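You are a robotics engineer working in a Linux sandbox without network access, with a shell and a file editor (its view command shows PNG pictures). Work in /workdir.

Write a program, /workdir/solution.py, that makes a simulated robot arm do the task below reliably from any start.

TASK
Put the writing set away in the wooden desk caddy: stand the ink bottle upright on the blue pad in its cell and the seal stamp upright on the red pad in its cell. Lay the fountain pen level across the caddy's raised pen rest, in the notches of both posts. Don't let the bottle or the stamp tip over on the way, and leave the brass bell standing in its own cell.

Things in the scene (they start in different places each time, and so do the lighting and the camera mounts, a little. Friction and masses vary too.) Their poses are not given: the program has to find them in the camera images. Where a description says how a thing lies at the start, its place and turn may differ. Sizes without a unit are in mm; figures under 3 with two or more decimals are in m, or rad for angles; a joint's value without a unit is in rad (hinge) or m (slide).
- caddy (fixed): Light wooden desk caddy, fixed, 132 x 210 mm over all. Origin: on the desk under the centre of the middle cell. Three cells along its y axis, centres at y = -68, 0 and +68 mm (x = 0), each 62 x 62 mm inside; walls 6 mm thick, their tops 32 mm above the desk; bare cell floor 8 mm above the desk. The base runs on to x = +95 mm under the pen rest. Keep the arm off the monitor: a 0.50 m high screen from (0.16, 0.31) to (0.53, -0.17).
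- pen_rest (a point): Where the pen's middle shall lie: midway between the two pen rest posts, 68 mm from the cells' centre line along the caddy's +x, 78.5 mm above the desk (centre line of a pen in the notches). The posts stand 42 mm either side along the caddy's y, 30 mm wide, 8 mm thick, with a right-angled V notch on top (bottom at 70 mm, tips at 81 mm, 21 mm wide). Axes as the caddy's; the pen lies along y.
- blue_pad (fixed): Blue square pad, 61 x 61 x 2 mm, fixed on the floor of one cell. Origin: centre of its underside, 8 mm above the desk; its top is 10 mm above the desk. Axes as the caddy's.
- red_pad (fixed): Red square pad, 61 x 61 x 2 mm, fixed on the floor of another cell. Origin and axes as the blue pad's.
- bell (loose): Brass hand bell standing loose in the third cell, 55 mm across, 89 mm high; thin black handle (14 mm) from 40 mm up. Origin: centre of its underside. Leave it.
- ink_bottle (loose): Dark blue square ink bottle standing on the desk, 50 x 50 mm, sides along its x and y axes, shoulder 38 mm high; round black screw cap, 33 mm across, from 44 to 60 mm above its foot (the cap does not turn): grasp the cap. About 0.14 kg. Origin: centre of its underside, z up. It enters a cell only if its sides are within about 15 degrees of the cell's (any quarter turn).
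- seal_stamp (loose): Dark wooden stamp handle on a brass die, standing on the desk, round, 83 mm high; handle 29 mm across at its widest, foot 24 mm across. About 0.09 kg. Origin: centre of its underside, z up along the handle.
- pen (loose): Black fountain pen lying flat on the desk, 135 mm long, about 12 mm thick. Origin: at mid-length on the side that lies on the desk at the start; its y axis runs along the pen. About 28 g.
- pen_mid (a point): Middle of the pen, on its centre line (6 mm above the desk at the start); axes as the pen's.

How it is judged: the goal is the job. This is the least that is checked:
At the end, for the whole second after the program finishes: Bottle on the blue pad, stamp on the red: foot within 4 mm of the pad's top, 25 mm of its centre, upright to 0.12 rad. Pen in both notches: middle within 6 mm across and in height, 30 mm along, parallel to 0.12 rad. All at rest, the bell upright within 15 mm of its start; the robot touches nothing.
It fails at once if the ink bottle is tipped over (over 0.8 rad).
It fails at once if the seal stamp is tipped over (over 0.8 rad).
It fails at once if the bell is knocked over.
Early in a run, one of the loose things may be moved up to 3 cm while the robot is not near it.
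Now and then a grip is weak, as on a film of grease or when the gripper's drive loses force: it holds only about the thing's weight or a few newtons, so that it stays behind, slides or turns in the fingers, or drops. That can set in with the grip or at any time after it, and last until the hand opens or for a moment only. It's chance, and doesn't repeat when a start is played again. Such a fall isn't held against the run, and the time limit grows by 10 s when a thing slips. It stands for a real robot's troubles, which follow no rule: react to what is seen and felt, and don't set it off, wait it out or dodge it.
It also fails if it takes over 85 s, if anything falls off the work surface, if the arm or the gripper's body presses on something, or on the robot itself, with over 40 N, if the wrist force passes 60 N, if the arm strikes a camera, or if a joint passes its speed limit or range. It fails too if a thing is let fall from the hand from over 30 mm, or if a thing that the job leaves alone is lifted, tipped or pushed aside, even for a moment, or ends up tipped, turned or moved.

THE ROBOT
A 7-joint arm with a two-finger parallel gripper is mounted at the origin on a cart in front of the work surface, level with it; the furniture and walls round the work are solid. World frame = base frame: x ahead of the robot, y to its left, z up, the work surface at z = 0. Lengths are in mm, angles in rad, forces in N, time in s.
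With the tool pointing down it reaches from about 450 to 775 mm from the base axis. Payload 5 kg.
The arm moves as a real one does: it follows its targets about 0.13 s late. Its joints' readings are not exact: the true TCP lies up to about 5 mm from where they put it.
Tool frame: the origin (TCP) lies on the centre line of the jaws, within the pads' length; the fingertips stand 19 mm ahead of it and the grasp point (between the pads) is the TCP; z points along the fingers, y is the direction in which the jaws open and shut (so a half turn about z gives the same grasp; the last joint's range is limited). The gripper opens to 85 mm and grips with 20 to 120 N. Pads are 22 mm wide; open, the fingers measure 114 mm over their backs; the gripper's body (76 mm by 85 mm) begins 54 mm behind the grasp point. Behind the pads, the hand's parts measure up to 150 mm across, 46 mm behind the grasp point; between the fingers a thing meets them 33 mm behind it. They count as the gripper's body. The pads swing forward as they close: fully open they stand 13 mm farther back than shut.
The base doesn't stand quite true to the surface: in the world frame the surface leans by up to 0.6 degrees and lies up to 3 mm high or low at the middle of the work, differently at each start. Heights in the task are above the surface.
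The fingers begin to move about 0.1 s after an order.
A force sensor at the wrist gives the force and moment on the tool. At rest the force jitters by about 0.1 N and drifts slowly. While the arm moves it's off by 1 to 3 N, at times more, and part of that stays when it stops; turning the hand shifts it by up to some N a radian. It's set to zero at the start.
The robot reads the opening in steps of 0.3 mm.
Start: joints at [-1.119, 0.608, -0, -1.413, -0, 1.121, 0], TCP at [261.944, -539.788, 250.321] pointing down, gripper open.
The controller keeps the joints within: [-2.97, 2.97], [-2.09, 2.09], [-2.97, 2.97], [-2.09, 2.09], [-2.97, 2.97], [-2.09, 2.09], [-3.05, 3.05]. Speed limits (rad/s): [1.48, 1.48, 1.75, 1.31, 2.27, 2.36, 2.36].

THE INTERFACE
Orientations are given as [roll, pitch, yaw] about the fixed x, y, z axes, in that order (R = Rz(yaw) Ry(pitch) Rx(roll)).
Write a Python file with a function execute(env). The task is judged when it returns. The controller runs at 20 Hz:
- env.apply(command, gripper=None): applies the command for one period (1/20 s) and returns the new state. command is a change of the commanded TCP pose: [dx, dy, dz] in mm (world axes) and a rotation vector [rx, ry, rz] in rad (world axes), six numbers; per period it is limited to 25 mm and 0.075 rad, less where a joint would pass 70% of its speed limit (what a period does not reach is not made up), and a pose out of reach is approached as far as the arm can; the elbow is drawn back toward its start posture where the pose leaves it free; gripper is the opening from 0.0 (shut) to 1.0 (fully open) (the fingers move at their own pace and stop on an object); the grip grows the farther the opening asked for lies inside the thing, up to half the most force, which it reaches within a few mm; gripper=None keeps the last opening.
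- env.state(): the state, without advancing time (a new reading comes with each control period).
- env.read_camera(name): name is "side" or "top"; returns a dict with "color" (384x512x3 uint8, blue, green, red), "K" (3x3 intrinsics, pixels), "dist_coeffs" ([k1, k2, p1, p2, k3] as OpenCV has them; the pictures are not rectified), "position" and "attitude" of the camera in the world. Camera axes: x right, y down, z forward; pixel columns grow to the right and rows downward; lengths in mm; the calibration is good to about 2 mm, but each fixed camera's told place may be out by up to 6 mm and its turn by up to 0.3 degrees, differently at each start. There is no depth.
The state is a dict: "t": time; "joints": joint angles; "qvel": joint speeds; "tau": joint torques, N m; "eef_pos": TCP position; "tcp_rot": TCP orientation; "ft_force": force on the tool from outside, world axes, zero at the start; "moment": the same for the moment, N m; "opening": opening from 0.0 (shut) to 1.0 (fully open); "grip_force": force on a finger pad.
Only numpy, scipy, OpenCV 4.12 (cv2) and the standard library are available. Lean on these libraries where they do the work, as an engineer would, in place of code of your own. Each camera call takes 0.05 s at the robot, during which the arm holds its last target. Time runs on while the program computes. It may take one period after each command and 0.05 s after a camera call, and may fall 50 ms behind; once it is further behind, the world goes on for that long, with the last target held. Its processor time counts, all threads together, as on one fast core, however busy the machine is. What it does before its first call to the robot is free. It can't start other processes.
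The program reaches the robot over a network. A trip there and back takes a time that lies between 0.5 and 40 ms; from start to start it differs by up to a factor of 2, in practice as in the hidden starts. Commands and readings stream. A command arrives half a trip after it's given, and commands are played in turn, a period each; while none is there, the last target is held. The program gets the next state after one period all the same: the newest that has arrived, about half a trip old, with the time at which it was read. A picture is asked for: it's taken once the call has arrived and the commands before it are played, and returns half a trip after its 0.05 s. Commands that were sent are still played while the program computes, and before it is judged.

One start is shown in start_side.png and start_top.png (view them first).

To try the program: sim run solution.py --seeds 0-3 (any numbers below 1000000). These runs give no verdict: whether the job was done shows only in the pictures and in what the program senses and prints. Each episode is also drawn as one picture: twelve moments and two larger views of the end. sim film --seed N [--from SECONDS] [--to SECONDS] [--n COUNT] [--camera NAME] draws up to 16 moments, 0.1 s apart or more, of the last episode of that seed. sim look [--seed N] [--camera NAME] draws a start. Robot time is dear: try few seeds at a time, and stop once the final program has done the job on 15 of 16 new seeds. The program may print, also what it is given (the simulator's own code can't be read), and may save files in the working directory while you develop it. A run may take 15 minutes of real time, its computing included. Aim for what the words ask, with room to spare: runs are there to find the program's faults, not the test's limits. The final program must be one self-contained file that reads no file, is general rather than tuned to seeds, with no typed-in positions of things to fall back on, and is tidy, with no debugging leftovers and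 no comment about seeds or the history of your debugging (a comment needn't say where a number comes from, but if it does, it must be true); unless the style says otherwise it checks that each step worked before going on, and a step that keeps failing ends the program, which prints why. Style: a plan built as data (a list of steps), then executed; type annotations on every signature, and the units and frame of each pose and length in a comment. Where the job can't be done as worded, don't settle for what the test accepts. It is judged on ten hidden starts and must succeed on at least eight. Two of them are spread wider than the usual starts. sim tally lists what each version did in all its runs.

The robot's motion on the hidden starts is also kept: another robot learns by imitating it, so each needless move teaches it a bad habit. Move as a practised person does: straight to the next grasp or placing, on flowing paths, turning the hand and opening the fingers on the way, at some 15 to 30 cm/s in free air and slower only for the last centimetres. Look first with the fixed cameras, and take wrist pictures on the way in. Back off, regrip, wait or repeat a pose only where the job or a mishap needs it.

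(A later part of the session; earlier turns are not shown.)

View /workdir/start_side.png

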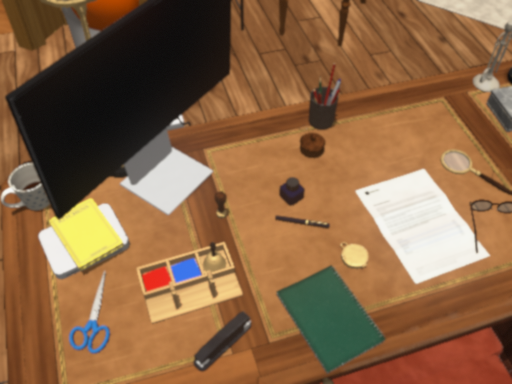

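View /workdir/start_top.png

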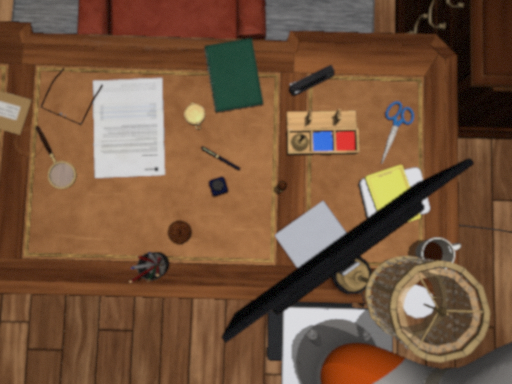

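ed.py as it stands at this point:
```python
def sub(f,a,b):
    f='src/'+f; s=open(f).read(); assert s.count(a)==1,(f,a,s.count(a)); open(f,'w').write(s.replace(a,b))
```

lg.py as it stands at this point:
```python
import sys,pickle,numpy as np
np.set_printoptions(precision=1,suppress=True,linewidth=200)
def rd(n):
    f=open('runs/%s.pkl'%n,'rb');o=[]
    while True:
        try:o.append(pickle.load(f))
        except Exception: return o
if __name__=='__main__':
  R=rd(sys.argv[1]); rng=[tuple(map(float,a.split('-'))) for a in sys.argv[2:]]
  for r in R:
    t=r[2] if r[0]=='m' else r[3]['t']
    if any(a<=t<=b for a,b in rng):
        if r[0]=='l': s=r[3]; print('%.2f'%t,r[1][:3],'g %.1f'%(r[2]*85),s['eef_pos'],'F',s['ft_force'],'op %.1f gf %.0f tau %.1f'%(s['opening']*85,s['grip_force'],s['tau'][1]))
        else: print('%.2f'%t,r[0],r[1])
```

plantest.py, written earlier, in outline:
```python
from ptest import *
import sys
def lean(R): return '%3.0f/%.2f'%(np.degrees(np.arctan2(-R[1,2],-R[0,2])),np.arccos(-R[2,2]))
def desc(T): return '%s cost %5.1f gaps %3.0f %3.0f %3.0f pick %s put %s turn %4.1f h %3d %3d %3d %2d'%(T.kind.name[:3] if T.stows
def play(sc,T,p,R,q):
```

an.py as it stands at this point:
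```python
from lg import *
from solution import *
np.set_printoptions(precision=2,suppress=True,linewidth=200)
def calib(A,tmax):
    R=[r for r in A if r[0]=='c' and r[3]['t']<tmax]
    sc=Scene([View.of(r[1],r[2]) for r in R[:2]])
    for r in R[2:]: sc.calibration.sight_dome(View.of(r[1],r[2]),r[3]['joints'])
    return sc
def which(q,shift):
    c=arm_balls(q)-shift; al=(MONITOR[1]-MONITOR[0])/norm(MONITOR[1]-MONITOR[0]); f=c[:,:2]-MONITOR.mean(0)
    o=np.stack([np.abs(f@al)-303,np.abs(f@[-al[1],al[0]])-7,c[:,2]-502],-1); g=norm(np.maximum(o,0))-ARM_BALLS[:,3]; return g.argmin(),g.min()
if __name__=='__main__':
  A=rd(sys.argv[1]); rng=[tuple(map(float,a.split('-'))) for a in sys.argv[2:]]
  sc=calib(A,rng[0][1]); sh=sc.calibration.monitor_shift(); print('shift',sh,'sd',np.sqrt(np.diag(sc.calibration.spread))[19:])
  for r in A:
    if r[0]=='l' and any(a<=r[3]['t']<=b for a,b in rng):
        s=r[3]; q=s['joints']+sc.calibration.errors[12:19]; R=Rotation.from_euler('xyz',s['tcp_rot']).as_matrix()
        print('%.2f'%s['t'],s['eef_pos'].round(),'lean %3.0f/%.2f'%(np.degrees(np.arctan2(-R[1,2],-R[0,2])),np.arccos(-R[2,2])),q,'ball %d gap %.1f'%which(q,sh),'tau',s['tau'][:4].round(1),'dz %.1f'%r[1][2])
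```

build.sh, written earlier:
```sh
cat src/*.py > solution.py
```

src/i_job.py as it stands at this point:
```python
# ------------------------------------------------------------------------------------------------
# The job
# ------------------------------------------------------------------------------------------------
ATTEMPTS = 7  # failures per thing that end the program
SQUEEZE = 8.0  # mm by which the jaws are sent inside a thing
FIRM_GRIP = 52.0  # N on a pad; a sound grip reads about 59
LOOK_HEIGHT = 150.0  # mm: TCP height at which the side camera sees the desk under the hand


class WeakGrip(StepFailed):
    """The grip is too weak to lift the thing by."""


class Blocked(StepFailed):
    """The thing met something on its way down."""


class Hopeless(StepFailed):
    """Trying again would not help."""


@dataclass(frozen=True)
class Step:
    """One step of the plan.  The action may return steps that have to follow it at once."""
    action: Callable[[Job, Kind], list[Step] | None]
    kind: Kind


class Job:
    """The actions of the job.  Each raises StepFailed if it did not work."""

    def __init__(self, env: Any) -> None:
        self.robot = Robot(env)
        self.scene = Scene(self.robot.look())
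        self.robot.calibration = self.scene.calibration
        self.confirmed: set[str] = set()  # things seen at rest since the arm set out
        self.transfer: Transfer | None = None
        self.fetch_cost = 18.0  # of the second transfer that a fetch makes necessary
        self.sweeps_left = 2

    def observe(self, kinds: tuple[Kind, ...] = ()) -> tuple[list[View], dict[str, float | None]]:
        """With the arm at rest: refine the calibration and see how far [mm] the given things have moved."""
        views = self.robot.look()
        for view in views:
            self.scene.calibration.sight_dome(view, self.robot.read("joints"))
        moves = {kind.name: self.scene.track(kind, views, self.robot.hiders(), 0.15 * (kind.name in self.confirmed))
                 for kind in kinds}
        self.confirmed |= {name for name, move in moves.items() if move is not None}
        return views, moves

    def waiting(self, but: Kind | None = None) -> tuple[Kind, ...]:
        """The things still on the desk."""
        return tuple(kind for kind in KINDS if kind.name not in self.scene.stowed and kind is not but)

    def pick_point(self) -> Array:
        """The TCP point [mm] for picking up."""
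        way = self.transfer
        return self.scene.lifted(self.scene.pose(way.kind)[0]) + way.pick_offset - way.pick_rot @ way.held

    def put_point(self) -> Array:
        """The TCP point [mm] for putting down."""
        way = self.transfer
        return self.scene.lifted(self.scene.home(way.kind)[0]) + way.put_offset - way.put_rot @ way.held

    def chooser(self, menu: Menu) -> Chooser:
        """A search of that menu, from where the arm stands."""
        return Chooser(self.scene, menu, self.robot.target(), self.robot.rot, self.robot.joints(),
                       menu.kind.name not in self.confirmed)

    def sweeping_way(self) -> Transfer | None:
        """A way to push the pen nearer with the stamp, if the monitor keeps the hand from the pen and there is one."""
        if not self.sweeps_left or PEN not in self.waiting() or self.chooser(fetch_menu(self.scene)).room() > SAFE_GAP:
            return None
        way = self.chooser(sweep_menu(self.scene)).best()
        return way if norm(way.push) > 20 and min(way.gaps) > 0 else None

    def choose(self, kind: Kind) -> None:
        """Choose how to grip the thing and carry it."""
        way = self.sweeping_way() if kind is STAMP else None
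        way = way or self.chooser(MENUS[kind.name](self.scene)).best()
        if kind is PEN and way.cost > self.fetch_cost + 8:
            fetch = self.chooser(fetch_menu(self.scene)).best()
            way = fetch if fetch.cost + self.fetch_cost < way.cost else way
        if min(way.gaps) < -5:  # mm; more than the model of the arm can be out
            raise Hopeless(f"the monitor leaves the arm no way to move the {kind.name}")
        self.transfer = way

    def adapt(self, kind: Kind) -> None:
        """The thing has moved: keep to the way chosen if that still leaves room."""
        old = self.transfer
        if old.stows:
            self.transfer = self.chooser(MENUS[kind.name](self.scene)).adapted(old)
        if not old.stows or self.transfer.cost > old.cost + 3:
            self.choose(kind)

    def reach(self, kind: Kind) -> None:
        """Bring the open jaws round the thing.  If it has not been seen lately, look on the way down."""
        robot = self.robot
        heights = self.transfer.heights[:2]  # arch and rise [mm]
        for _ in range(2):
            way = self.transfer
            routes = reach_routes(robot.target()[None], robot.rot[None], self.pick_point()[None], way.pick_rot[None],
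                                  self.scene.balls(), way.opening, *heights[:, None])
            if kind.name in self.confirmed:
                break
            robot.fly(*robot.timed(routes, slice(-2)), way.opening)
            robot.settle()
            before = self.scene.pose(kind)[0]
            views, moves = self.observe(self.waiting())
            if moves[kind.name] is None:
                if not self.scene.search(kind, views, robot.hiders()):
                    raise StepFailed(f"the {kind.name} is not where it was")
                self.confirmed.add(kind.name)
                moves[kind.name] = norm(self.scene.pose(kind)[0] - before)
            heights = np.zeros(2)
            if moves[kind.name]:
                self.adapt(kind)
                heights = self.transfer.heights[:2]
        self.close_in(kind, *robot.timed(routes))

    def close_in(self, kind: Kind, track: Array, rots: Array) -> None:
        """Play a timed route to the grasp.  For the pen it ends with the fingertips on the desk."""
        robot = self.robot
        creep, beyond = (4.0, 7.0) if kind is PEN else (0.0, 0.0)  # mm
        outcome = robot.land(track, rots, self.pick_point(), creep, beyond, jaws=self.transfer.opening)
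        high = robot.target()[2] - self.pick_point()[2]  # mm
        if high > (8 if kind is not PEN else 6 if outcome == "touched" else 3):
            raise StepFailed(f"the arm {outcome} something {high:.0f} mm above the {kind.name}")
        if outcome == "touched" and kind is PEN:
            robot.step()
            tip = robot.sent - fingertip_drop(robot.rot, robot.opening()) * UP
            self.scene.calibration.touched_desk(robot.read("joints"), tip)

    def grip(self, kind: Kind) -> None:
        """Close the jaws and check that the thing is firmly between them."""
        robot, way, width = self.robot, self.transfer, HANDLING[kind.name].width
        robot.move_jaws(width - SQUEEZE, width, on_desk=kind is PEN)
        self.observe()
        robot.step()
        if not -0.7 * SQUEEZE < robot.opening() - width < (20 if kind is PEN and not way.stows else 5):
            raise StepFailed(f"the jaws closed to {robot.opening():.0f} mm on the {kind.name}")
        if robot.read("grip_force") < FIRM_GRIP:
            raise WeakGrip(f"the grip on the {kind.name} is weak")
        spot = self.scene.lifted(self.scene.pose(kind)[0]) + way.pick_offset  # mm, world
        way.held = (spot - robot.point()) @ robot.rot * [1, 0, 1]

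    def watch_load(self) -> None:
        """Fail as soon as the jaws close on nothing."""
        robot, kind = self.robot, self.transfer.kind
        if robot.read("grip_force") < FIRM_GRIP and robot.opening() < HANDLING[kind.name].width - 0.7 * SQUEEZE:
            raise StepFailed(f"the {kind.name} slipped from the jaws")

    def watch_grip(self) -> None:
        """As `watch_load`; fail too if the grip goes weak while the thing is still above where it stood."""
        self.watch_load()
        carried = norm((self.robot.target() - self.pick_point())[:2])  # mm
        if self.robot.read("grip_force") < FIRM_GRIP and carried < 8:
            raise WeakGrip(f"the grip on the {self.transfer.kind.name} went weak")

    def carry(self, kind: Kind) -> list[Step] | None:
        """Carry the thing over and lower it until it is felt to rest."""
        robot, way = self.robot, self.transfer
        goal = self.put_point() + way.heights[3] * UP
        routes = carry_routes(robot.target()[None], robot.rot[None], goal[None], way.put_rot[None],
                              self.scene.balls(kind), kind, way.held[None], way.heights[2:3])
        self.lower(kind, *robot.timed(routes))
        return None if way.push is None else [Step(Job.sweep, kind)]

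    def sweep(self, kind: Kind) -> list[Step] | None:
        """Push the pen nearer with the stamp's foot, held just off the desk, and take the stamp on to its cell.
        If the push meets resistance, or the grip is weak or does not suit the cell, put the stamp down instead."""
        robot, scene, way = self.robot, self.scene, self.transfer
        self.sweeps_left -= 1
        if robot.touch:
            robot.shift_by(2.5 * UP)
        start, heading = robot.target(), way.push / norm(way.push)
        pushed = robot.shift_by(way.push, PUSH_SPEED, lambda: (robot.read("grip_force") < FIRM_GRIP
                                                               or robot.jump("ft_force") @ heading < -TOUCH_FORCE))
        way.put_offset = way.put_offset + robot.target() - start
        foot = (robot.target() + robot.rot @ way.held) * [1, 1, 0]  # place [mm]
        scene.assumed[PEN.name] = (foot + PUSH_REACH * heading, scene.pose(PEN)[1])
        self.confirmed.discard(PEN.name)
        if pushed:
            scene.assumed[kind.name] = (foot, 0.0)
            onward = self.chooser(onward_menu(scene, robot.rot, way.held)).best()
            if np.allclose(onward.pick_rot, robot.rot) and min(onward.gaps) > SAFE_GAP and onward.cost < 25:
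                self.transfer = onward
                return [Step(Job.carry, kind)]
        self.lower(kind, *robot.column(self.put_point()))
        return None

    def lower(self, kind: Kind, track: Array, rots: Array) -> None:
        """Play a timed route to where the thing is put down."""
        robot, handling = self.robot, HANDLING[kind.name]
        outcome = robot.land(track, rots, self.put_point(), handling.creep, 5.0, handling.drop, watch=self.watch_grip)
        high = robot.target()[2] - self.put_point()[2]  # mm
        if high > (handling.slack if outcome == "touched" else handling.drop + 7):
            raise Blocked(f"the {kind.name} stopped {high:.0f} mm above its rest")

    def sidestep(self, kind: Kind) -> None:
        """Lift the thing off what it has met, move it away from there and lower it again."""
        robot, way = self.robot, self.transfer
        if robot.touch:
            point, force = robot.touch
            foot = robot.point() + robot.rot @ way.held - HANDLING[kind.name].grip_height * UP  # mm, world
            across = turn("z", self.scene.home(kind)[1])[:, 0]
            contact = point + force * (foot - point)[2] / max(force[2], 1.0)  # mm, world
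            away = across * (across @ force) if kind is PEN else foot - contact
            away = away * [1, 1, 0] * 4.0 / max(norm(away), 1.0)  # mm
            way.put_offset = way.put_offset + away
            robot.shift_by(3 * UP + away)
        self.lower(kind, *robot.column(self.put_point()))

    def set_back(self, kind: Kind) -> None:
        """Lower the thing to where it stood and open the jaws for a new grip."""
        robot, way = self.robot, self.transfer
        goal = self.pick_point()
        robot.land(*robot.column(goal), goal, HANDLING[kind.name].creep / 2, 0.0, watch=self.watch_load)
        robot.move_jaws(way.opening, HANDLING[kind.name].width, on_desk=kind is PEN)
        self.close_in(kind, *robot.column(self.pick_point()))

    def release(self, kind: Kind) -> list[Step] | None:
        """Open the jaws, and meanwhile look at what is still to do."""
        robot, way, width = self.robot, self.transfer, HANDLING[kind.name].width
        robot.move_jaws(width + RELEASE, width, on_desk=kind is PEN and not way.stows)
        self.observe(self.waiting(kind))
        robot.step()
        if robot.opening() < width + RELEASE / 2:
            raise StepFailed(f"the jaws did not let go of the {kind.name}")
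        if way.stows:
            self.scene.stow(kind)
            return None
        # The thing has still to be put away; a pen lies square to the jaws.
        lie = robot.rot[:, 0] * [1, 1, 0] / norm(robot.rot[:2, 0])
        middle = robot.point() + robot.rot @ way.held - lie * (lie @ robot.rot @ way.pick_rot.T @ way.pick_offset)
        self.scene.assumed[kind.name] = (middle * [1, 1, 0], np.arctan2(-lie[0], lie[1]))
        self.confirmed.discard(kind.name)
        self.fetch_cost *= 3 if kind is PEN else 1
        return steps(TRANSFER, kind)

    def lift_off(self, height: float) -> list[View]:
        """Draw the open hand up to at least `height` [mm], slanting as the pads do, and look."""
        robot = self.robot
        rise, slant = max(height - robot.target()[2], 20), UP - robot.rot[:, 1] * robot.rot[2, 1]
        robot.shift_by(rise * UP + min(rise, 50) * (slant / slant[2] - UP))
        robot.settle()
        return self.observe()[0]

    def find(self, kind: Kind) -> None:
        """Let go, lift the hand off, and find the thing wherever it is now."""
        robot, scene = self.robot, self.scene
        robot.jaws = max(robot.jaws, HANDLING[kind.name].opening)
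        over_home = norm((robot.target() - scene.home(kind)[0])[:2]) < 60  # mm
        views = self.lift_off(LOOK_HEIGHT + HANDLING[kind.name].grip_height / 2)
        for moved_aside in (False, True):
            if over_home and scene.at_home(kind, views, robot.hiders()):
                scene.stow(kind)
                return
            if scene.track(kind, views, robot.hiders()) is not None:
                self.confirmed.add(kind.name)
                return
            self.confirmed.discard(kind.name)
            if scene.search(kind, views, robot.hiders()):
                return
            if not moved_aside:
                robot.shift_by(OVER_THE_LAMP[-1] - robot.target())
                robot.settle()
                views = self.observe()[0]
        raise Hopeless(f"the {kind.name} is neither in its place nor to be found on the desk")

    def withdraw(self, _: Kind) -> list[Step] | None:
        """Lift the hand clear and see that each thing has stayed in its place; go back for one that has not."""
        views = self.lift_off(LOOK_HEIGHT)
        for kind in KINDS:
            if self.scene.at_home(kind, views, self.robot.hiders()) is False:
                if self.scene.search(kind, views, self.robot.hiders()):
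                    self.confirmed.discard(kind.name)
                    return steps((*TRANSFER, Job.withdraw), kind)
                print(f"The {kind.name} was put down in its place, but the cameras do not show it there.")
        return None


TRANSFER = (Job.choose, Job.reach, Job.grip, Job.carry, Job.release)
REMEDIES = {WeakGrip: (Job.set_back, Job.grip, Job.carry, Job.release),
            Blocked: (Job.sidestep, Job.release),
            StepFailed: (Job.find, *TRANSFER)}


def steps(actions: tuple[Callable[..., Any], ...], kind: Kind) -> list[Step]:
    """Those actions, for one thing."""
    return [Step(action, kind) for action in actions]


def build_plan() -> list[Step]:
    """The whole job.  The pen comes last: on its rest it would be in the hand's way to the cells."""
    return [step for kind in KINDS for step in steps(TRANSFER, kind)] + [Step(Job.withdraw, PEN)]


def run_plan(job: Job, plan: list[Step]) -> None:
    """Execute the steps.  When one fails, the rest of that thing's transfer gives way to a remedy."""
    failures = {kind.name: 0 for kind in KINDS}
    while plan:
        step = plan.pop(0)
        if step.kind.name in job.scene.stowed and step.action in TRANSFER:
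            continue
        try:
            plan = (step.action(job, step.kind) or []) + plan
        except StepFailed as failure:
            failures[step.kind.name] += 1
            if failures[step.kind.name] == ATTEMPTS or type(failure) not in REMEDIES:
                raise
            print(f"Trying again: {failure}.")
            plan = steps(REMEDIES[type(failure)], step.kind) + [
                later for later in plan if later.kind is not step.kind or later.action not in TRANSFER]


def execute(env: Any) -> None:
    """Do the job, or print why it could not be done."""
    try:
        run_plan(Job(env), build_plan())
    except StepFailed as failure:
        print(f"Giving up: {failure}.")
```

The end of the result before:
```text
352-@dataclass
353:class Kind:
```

```bash
cd /workdir && python3 - <<'E'
from ed import sub
sub('i_job.py','''        if not self.sweeps_left or PEN not in self.waiting() or self.chooser(fetch_menu(self.scene)).room() > SAFE_GAP:
            return None
        way = self.chooser(sweep_menu(self.scene)).best()
''','''        scene = self.scene
        if not self.sweeps_left or PEN.name in scene.stowed or self.chooser(fetch_menu(scene)).room() > SAFE_GAP:
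            return None
        way = self.chooser(sweep_menu(scene)).best()
''')
E
sh build.sh && sim run dev.py --seeds 210,14 2>&1 | tail -80
```

```text
seed 210: ran (33.07 s, 1.37 s of it while the program computed)
  peaks (forces smoothed over 0.04 s; joint_speed as a share of its limit): {'wrist_N': 17.99, 'joint_speed': 0.54}
  printed:
    log r119692
      0.0 ink bottle cost 11.1 gaps 15 23 14 pick 133/0.44 put 124/0.44 h [68. 96. 16.  0.] [528. 303.] [612.  79.]
            track seal stamp 22.4
      7.7   reach    gap 27.2/27.2 F 3 open 52.0 grip 0 q6 0.82
     11.5   carry    gap 12.1/12.2 F 17 open 30.2 grip 59 q6 0.63 touched 0.6 [-3.2  0.9  9.9]
     11.8 FETCH cost 16.7 gaps 18 21 5 pick  71/0.39 put -173/0.39 h [15.  0. 22.  0.] [368. 298.] [628.  15.]
     14.4   reach    gap 12.1/21.5 F 2 open 47.9 grip 0 q6 0.63
     18.5   carry    gap 9.4/9.7 F 14 open 25.7 grip 58 q6 0.50 touched 1.9 [-0.4 -1.7 10.2]
     18.5 seal stamp cost 17.5 gaps 7 4 9 pick -173/0.39 put 119/0.39 h [15. 85. 15.  0.] [603. 228.] [628.  15.]
     24.4   carry    gap 4.1/9.4 F 17 open 25.7 grip 59 q6 0.29 touched 1.3 [-1.6 -0.6 10.2]
            track pen 25.6
     24.7 pen cost 13.5 gaps 9 9 8 pick 155/0.34 put 137/0.31 h [19.  6. 21.  0.] [566. 206.] [695.  31.]
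     27.2   reach    gap 8.6/10.6 F 16 open 28.1 grip 0 q6 0.37 touched 1.4 [-1.6 -0.   7.5] desk 0.8
     30.6   carry    gap 7.4/7.5 F 22 open 9.2 grip 59 q6 0.37 touched 1.5 [-5.7  0.8 13.5]
     31.6   withdraw gap 7.6/14.8 F 2 open 23.9 grip 0 q6 0.69 None True True
seed 14: ran (34.43 s, 1.15 s of it while the program computed)
  peaks (forces smoothed over 0.04 s; joint_speed as a share of its limit): {'wrist_N': 18.94, 'joint_speed': 0.53}
  printed:
    log r92126
      0.0 ink bottle cost 12.4 gaps 24 10 12 pick 122/0.30 put  82/0.30 h [ 21. 128.  15.   0.] [404. 325.] [585.  63.]
            track pen 13.5
      7.5   reach    gap 10.6/10.6 F 3 open 52.0 grip 0 q6 0.78
      8.2   carry    gap 8.7/8.7 F 13 open 30.7 grip 47 q6 0.76
    Trying again: the grip on the ink bottle went weak.
      8.6   set_back gap 8.6/8.7 F 2 open 47.9 grip 0 q6 0.76
     13.5   carry    gap 7.8/11.0 F 24 open 30.4 grip 58 q6 0.75 touched 1.0 [-4.8  0.6 16. ]
            track pen 4.9
     13.8 FETCH cost 9.4 gaps 23 27 13 pick  95/0.45 put -172/0.45 h [26. 10. 34.  0.] [477. 208.] [561. 129.]
     15.8   reach    gap 11.3/27.2 F 3 open 47.9 grip 0 q6 0.92
     19.5   carry    gap 15.4/17.9 F 16 open 25.7 grip 58 q6 0.38 touched 1.7 [-1.3 -0.6 12.5]
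     19.5 seal stamp cost 4.0 gaps 13 15 17 pick -172/0.45 put 122/0.45 h [15.  0. 21.  0.] [616. 264.] [561. 129.]
     24.2   carry    gap 15.2/18.5 F 20 open 25.7 grip 59 q6 0.26 touched -0.0 [-1.8  0.9 12.2]
            track pen 18.8
     24.6 pen cost 16.8 gaps 16 7 9 pick 154/0.37 put 144/0.28 h [16.  0. 15.  0.] [581. 254.] [648.  88.]
     28.4   reach    gap 11.3/11.5 F 20 open 28.1 grip 0 q6 0.54 touched 1.8 [-2.9 -0.1 11. ] desk 0.7
     31.9   carry    gap 5.8/8.2 F 21 open 8.9 grip 59 q6 0.52 touched 0.5 [-6.1 -0.6 12.1]
     33.0   withdraw gap 9.0/21.7 F 2 open 23.9 grip 0 q6 0.65 True None True
seed 14 drawn, picture: /workdir/pics/film_87_14.png
seed 210 drawn, picture: /workdir/pics/film_87_210.png
2 run
```

```bash
cd /workdir && sim film --seed 210 --from 17.5 --to 25 --n 12 --camera side; sim film --seed 210 --from 17.5 --to 25 --n 12 --camera top
```

View /workdir/pics/film_87_210.png

```text
picture: /workdir/pics/part_1_210.png
picture: /workdir/pics/part_2_210.png
```

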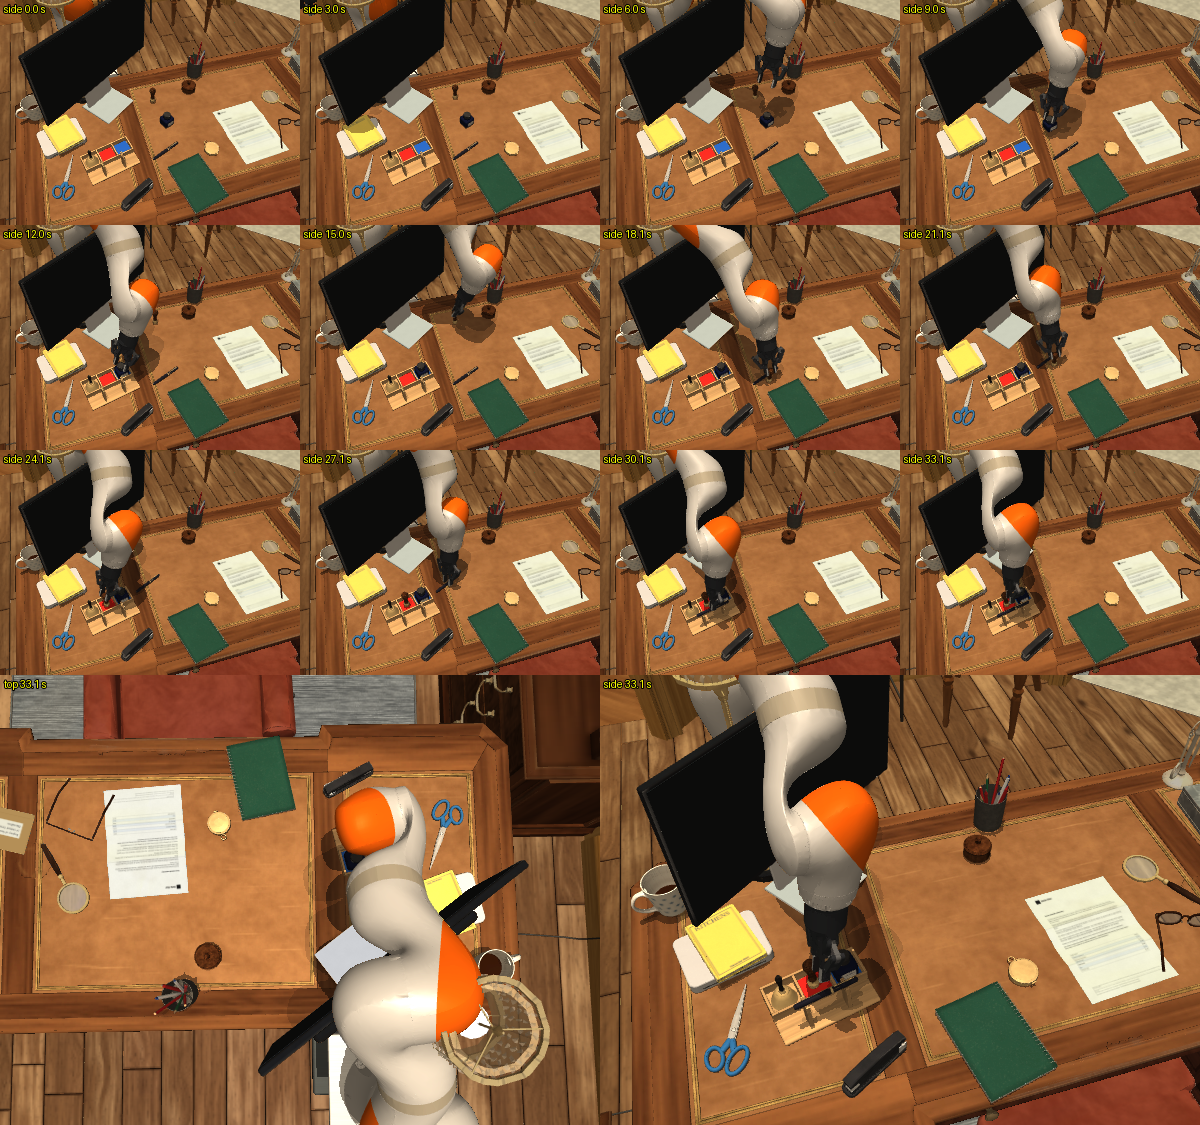

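View /workdir/pics/part_1_210.png

```bash
cd /workdir && python3 lg.py r119692 18.3-21.6 | cut -c1-130
```

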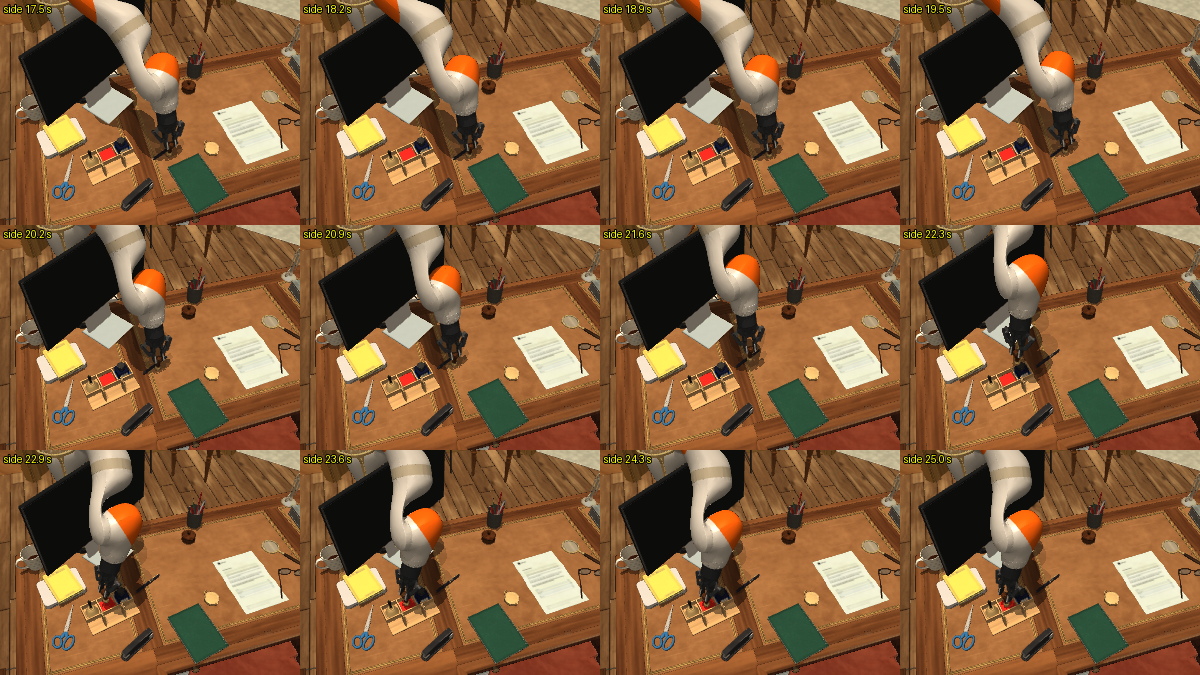

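```text
18.33 [-0.   0.  -0.5] g 21.0 [694.7 267.7  80.9] F [-0.8 -0.3  1.8] op 25.7 gf 59 tau -70.6
18.38 [-0.   0.  -0.5] g 21.0 [695.  267.7  80.7] F [-0.7 -1.7  9.6] op 25.7 gf 60 tau -63.2
18.43 [0.2 0.  3.4] g 21.0 [695.2 267.8  80.6] F [-0.9 -2.  13.9] op 25.7 gf 60 tau -63.3
18.48 [-0.   0.  -1.6] g 21.0 [695.1 267.7  80.9] F [-0.3  0.1  0.3] op 25.7 gf 59 tau -69.9
18.48 m sweep
18.53 [0.  0.  0.3] g 21.0 [695.  267.7  81.2] F [-0.2  0.3 -0.7] op 25.7 gf 59 tau -68.3
18.58 [-0.   0.   0.6] g 21.0 [694.9 267.7  81.2] F [-0.2  0.1 -0.7] op 25.7 gf 59 tau -71.3
18.63 [-0.   0.   0.7] g 21.0 [694.9 267.7  81.4] F [ 0.1  0.  -1.1] op 25.7 gf 59 tau -71.9
18.68 [-0.   0.   0.6] g 21.0 [694.9 267.7  81.8] F [ 0.5  0.2 -0.6] op 25.7 gf 59 tau -71.4
18.73 [-0.   0.   0.3] g 21.0 [694.9 267.7  82.3] F [-0.1  0.1 -1. ] op 25.7 gf 59 tau -70.3
18.78 [-0.2 -0.1  0. ] g 21.0 [694.9 267.7  82.8] F [-0.1  0.1 -0.9] op 25.7 gf 59 tau -69.7
18.83 [-0.5 -0.2 -0. ] g 21.0 [694.9 267.7  83.2] F [-0.2  0.1 -0.6] op 25.7 gf 59 tau -70.2
18.88 [-0.8 -0.3 -0. ] g 21.0 [694.7 267.6  83.4] F [-0.1  0.1 -0.7] op 25.7 gf 59 tau -71.0
18.93 [-1.1 -0.5 -0. ] g 21.0 [694.3 267.5  83.4] F [ 0.3  0.  -0.9] op 25.7 gf 59 tau -71.5
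18.98 [-1.4 -0.6 -0. ] g 21.0 [693.6 267.2  83.5] F [-0.1  0.2 -0.3] op 25.7 gf 59 tau -71.6
19.03 [-1.6 -0.7 -0. ] g 21.0 [692.7 266.8  83.5] F [ 0.2  0.5 -0.2] op 25.7 gf 59 tau -71.4
19.08 [-1.9 -0.8 -0. ] g 21.0 [691.4 266.3  83.5] F [-0.2 -0.2 -0.6] op 25.7 gf 59 tau -71.3
19.13 [-2.1 -0.9 -0. ] g 21.0 [690.  265.7  83.5] F [-0.6 -0.  -0.8] op 25.7 gf 59 tau -71.1
19.18 [-2.3 -0.9 -0. ] g 21.0 [688.2 265.   83.5] F [ 0.1  0.5 -0.9] op 25.7 gf 59 tau -70.9
19.23 [-2.5 -1.  -0. ] g 21.0 [686.2 264.2  83.5] F [ 0.1  0.1 -0.8] op 25.7 gf 59 tau -70.5
19.28 [-2.7 -1.1 -0. ] g 21.0 [684.  263.3  83.5] F [ 0.6  0.  -0.5] op 25.7 gf 59 tau -70.2
19.33 [-2.8 -1.2 -0. ] g 21.0 [681.7 262.3  83.5] F [ 0.2  1.  -0.6] op 25.7 gf 59 tau -69.9
19.38 [-3.  -1.2 -0. ] g 21.0 [679.1 261.3  83.5] F [ 0.5  0.4 -0.6] op 25.7 gf 59 tau -69.5
19.43 [-3.1 -1.3 -0. ] g 21.0 [676.3 260.1  83.5] F [-0.3  0.9 -1. ] op 25.7 gf 59 tau -69.1
19.48 [-3.2 -1.3 -0. ] g 21.0 [673.5 259.   83.5] F [ 0.2 -0.  -0.9] op 25.7 gf 59 tau -68.7
19.53 [-3.3 -1.3 -0. ] g 21.0 [670.4 257.7  83.5] F [ 0.4  0.  -0.6] op 25.7 gf 59 tau -68.3
19.58 [-3.4 -1.4 -0. ] g 21.0 [667.3 256.4  83.5] F [ 0.2  0.  -1. ] op 25.7 gf 59 tau -67.8
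19.63 [-3.4 -1.4 -0. ] g 21.0 [664.1 255.1  83.5] F [ 0.5  0.2 -0.4] op 25.7 gf 59 tau -67.4
19.68 [-3.4 -1.4 -0. ] g 21.0 [660.8 253.8  83.5] F [-0.3  0.  -1.1] op 25.7 gf 59 tau -66.9
19.73 [-3.5 -1.4 -0. ] g 21.0 [657.4 252.4  83.5] F [ 0.3  0.3 -1.2] op 25.7 gf 59 tau -66.5
19.78 [-3.5 -1.4 -0. ] g 21.0 [654.  251.   83.5] F [-0.2  0.8 -1.3] op 25.7 gf 59 tau -66.0
19.83 [-3.4 -1.4 -0. ] g 21.0 [650.5 249.6  83.5] F [-0.2  0.6 -0.8] op 25.7 gf 59 tau -65.6
19.88 [-3.4 -1.4 -0. ] g 21.0 [647.1 248.2  83.5] F [-0.7  0.  -0.8] op 25.7 gf 59 tau -65.1
19.93 [-3.4 -1.4 -0. ] g 21.0 [643.7 246.8  83.5] F [-0.8  0.3 -0.4] op 25.7 gf 59 tau -64.7
19.98 [-3.3 -1.4 -0. ] g 21.0 [640.2 245.4  83.4] F [-0.5  0.9 -0.3] op 25.7 gf 59 tau -64.2
20.03 [-3.2 -1.3 -0. ] g 21.0 [636.9 244.   83.5] F [-0.  -0.3 -0.2] op 25.7 gf 59 tau -63.8
20.08 [-3.1 -1.3 -0. ] g 21.0 [633.6 242.6  83.5] F [-0.7 -0.5 -0.6] op 25.7 gf 59 tau -63.3
20.13 [-3.  -1.2 -0. ] g 21.0 [630.3 241.3  83.4] F [-0.1 -0.4 -0.8] op 25.7 gf 59 tau -62.9
20.18 [-2.8 -1.2 -0. ] g 21.0 [627.2 240.   83.4] F [-0.4  0.7 -0.9] op 25.7 gf 59 tau -62.5
20.23 [-2.7 -1.1 -0. ] g 21.0 [624.1 238.7  83.4] F [ 0.1 -0.1 -1.1] op 25.7 gf 59 tau -62.1
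20.28 [-2.5 -1.  -0. ] g 21.0 [621.2 237.5  83.4] F [-0.5 -0.1 -0.4] op 25.7 gf 59 tau -61.7
20.33 [-2.3 -1.  -0. ] g 21.0 [618.5 236.4  83.4] F [-0.1 -0.1 -0.3] op 25.7 gf 59 tau -61.4
20.38 [-2.1 -0.9 -0. ] g 21.0 [615.9 235.4  83.4] F [-0.8 -0.1 -0.4] op 25.7 gf 59 tau -61.0
20.43 [-1.9 -0.8 -0. ] g 21.0 [613.5 234.4  83.4] F [-0.9  0.  -0.5] op 25.7 gf 59 tau -60.7
20.48 [-1.6 -0.7 -0. ] g 21.0 [611.3 233.5  83.4] F [-0.8 -0.2 -0.5] op 25.7 gf 59 tau -60.4
20.53 [-1.4 -0.6 -0. ] g 21.0 [609.3 232.6  83.4] F [-0.6 -0.3 -0.8] op 25.7 gf 59 tau -60.1
20.58 [-1.1 -0.5 -0. ] g 21.0 [607.5 231.9  83.4] F [-0.5 -0.4 -0.3] op 25.7 gf 59 tau -59.8
20.63 [-0.8 -0.3 -0. ] g 21.0 [606.  231.3  83.4] F [-0.3 -0.2 -1. ] op 25.7 gf 59 tau -59.6
20.68 [-0.5 -0.2 -0. ] g 21.0 [604.8 230.8  83.4] F [-0.4  0.  -0.9] op 25.7 gf 59 tau -59.3
20.73 [-0.2 -0.1 -0. ] g 21.0 [603.8 230.4  83.4] F [-0.3 -0.1 -0.4] op 25.7 gf 59 tau -59.2
20.73 m carry
21.01 [0. 0. 0.] g 21.0 [602.4 229.8  83.4] F [ 0.1  0.  -0.4] op 25.7 gf 59 tau -60.1
21.06 [ 0.  -0.   0.3] g 21.0 [602.4 229.8  83.4] F [-0.1  0.1 -0.4] op 25.7 gf 59 tau -60.5
21.11 [-0.   0.   0.8] g 21.0 [602.4 229.8  83.5] F [-0.1  0.1 -0.5] op 25.7 gf 59 tau -61.5
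21.16 [-0.   0.   1.8] g 21.0 [602.4 229.8  83.8] F [-0.1  0.1 -0.8] op 25.7 gf 59 tau -63.0
21.21 [ 0.  -0.3  3.2] g 21.0 [602.4 229.8  84.5] F [-0.1  0.3 -1.4] op 25.7 gf 59 tau -65.0
21.26 [ 0.1 -0.8  4.9] g 21.0 [602.3 229.7  86.1] F [ 0.1 -0.  -1.7] op 25.7 gf 59 tau -67.2
21.31 [ 0.2 -1.7  6.6] g 21.0 [602.3 229.4  88.8] F [-0.8 -0.1 -2.2] op 25.7 gf 59 tau -68.8
21.36 [ 0.4 -2.9  8.2] g 21.0 [602.4 228.6  92.9] F [-0.5 -0.1 -2.4] op 25.7 gf 59 tau -69.2
21.41 [ 0.5 -4.3  9.4] g 21.0 [602.6 227.1  98.6] F [-0.   0.2 -2.9] op 25.7 gf 59 tau -68.5
21.46 [ 0.7 -5.6 10.3] g 21.0 [603.  224.6 105.9] F [-0.4  1.1 -2.6] op 25.7 gf 59 tau -66.7
21.51 [ 0.8 -6.6 10.8] g 21.0 [603.5 220.9 114.4] F [-1.1  2.2 -2.2] op 25.7 gf 59 tau -64.1
21.56 [ 0.9 -7.2 10.8] g 21.0 [604.2 216.  123.9] F [-0.2  1.7 -1.7] op 25.7 gf 59 tau -60.9
```

```bash
cd /workdir && sim run dev.py --seeds 209,15,212 2>&1 | tail -80
```

```bash
cd /workdir && cat > x23.py <<'E'
from plantest import *
from an import calib, rd
import glob
rows=[]
scs=[Scene([View.of(c,d[c]) for c in ('top','side')]) for d in starts()]
for f in glob.glob('runs/*.pkl'):
    try: scs.append(calib(rd(f[5:-4]),1))
    except Exception as e: print(f,e)
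for sc in scs:
    c,y=sc.caddy_pose(); rows.append([*c[:2],y,*sc.pose(BOTTLE)[0][:2],*sc.pose(STAMP)[0][:2],*sc.pose(PEN)[0][:2]])
rows=np.array(rows); print(len(rows)); print(rows.min(0)); print(rows.max(0)); 
for i in (0,3,5,7): r=np.hypot(rows[:,i],rows[:,i+1]); b=np.arctan2(rows[:,i+1],rows[:,i]); print(i,'r',r.min().round(),r.max().round(),'b',b.min().round(2),b.max().round(2))
E
OMP_NUM_THREADS=1 python3 x23.py; nproc
```

```text
seed 209: ran (40.22 s, 1.97 s of it while the program computed)
  peaks (forces smoothed over 0.04 s; joint_speed as a share of its limit): {'wrist_N': 21.94, 'joint_speed': 0.54}
  printed:
    log r99221
      0.0 ink bottle cost 28.3 gaps 7 7 4 pick  86/0.45 put  46/0.45 h [15. 77. 15. 19.] [330. 292.] [545.  19.]
            track ink bottle 26.7
      6.7 ink bottle cost 19.4 gaps 7 11 5 pick  91/0.44 put  50/0.44 h [15.  2. 15. 13.] [334. 319.] [544.  21.]
      8.0   reach    gap 12.0/12.4 F 3 open 52.0 grip 0 q6 1.04
     12.4   carry    gap 2.0/2.0 F 12 open 30.2 grip 58 q6 1.03 cramped 9.4 
     12.7 seal stamp cost 8.6 gaps 18 22 17 pick 156/0.43 put 100/0.43 h [18. 10. 19.  0.] [449. 443.] [546.  88.]
     15.6   reach    gap 1.9/26.3 F 3 open 47.9 grip 0 q6 0.79
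     20.0   carry    gap 16.4/16.4 F 19 open 26.0 grip 59 q6 0.76 touched 0.8 [ 0.5  0.6 12.6]
     20.3 FETCH cost 26.0 gaps 9 2 10 pick -174/0.31 put 149/0.31 h [15. 64. 99.  0.] [677. 212.] [614.  86.]
     25.0   reach    gap 2.6/2.6 F 2 open 40.8 grip 0 q6 0.39 cramped -0.2 
     28.9   carry    gap 1.6/10.9 F 28 open 8.9 grip 59 q6 0.39 touched 0.6 [-4.  -0.6 14.1]
     29.2 pen cost 6.2 gaps 10 19 19 pick 138/0.36 put 127/0.47 h [17. 61. 22.  0.] [491. 310.] [614.  86.]
            track pen 8.6
     32.5 pen cost 3.8 gaps 16 19 19 pick 141/0.36 put 125/0.46 h [15.  0. 22.  0.] [497. 314.] [614.  86.]
     34.1   reach    gap 10.7/19.0 F 17 open 28.1 grip 0 q6 0.53 touched 0.5 [-1.5  0.1  8.5] desk 1.4
     37.7   carry    gap 19.0/19.1 F 10 open 9.5 grip 59 q6 0.64 touched 1.8 [ 4.1 -0.3  6.4]
    The seal stamp was put down in its place, but the cameras do not show it there.
     38.8   withdraw gap 18.5/21.5 F 2 open 23.9 grip 0 q6 0.64 True False True
seed 15: ran (34.64 s, 1.2 s of it while the program computed)
  peaks (forces smoothed over 0.04 s; joint_speed as a share of its limit): {'wrist_N': 14.86, 'joint_speed': 0.52}
  printed:
    log r68960
      0.0 ink bottle cost 10.8 gaps 23 23 12 pick 129/0.26 put  78/0.26 h [21. 87. 18.  0.] [414. 370.] [582.  94.]
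            track ink bottle 27.5
      6.4 ink bottle cost 7.2 gaps 14 13 11 pick 125/0.25 put  73/0.25 h [15.  0. 18.  0.] [401. 346.] [582.  95.]
      7.6   reach    gap 14.4/14.4 F 3 open 52.0 grip 0 q6 0.76
     12.5   carry    gap 10.3/10.5 F 14 open 30.2 grip 58 q6 0.74 touched -0.1 [ 0.3 -0.8  6.2]
            track seal stamp None
     12.8 FETCH cost 7.9 gaps 23 25 14 pick 109/0.42 put -151/0.42 h [15.  3. 24.  0.] [501. 200.] [580.  26.]
     14.8   reach    gap 10.9/25.3 F 3 open 47.9 grip 0 q6 0.84
     18.4   carry    gap 15.8/16.0 F 12 open 26.0 grip 59 q6 0.42 touched 2.9 [-0.7 -0.3  7.3]
     18.4 seal stamp cost 7.8 gaps 8 13 11 pick -151/0.42 put 110/0.42 h [18.  3. 23.  0.] [511. 390.] [580.  26.]
     24.9   carry    gap 11.2/11.2 F 19 open 26.0 grip 59 q6 0.22 touched -0.5 [ 0.1  0.1 11.6]
            track pen 17.0
     25.2 pen cost 5.9 gaps 15 13 19 pick 155/0.29 put 139/0.36 h [15.  3. 26.  0.] [480. 376.] [650.  92.]
     28.3   reach    gap 10.3/15.0 F 18 open 28.1 grip 0 q6 0.55 touched 0.7 [-1.9 -0.5  9.3] desk 0.4
     32.1   carry    gap 14.8/21.8 F 10 open 9.2 grip 59 q6 0.55 touched 1.2 [ 3.4 -0.6  5.7]
     33.2   withdraw gap 21.5/29.5 F 2 open 23.9 grip 0 q6 0.60 True True True
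seed 212: ran (31.08 s, 1.32 s of it while the program computed)
  peaks (forces smoothed over 0.04 s; joint_speed as a share of its limit): {'wrist_N': 21.69, 'joint_speed': 0.54}
  printed:
    log r108794
      0.0 ink bottle cost 11.3 gaps 21 29 11 pick 113/0.36 put  89/0.36 h [78. 91. 19.  0.] [397. 380.] [582.  40.]
            track ink bottle None
            track pen 16.5
      6.5 ink bottle cost 6.3 gaps 21 27 12 pick 116/0.38 put  91/0.38 h [15.  1. 19.  0.] [394. 383.] [581.  42.]
      7.8   reach    gap 28.8/28.8 F 3 open 52.0 grip 0 q6 0.96
     12.8   carry    gap 11.3/11.3 F 17 open 30.4 grip 58 q6 0.86 touched 0.2 [-1.  -0.3  7.1]
            track pen None
     13.2 seal stamp cost 5.6 gaps 20 31 20 pick 124/0.39 put 104/0.39 h [15.  4. 18.  0.] [470. 335.] [559. 106.]
     15.6   reach    gap 10.4/32.3 F 3 open 47.9 grip 0 q6 0.86
     16.5   carry    gap 31.6/32.6 F 6 open 26.9 grip 32 q6 0.85
    Trying again: the grip on the seal stamp went weak.
     17.6   set_back gap 31.4/31.4 F 2 open 43.8 grip 0 q6 0.85
     21.2   carry    gap 20.3/20.3 F 26 open 26.3 grip 58 q6 0.80 touched 0.2 [-2.7 -0.  18.7]
     21.6 pen cost 17.9 gaps 17 7 5 pick  85/0.29 put 136/0.27 h [ 34.   1. 104.   0.] [469. 211.] [645.  62.]
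     24.4   reach    gap 6.9/7.6 F 14 open 28.1 grip 0 q6 0.78 touched -0.6 [-0.6  0.1  6.4] desk -0.6
     28.6   carry    gap 5.4/5.6 F 11 open 9.2 grip 59 q6 0.67 touched 0.6 [1.8 1.1 7.3]
     29.7   withdraw gap 5.6/16.3 F 2 open 23.9 grip 0 q6 0.68 True None True
seed 15 drawn, picture: /workdir/pics/film_90_15.png
seed 209 drawn, picture: /workdir/pics/film_90_209.png
seed 212 drawn, picture: /workdir/pics/film_90_212.png
3 run
```

```text
52
[515.64  11.15  -0.04 329.72 169.25 328.82 200.12 485.87 203.14]
[651.2  215.93   0.38 555.72 507.89 607.48 477.68 677.84 435.7 ]
0 r 533.0 651.0 b 0.02 0.38
3 r 436.0 699.0 b 0.31 0.83
5 r 463.0 718.0 b 0.38 0.81
7 r 528.0 717.0 b 0.3 0.71
4
```

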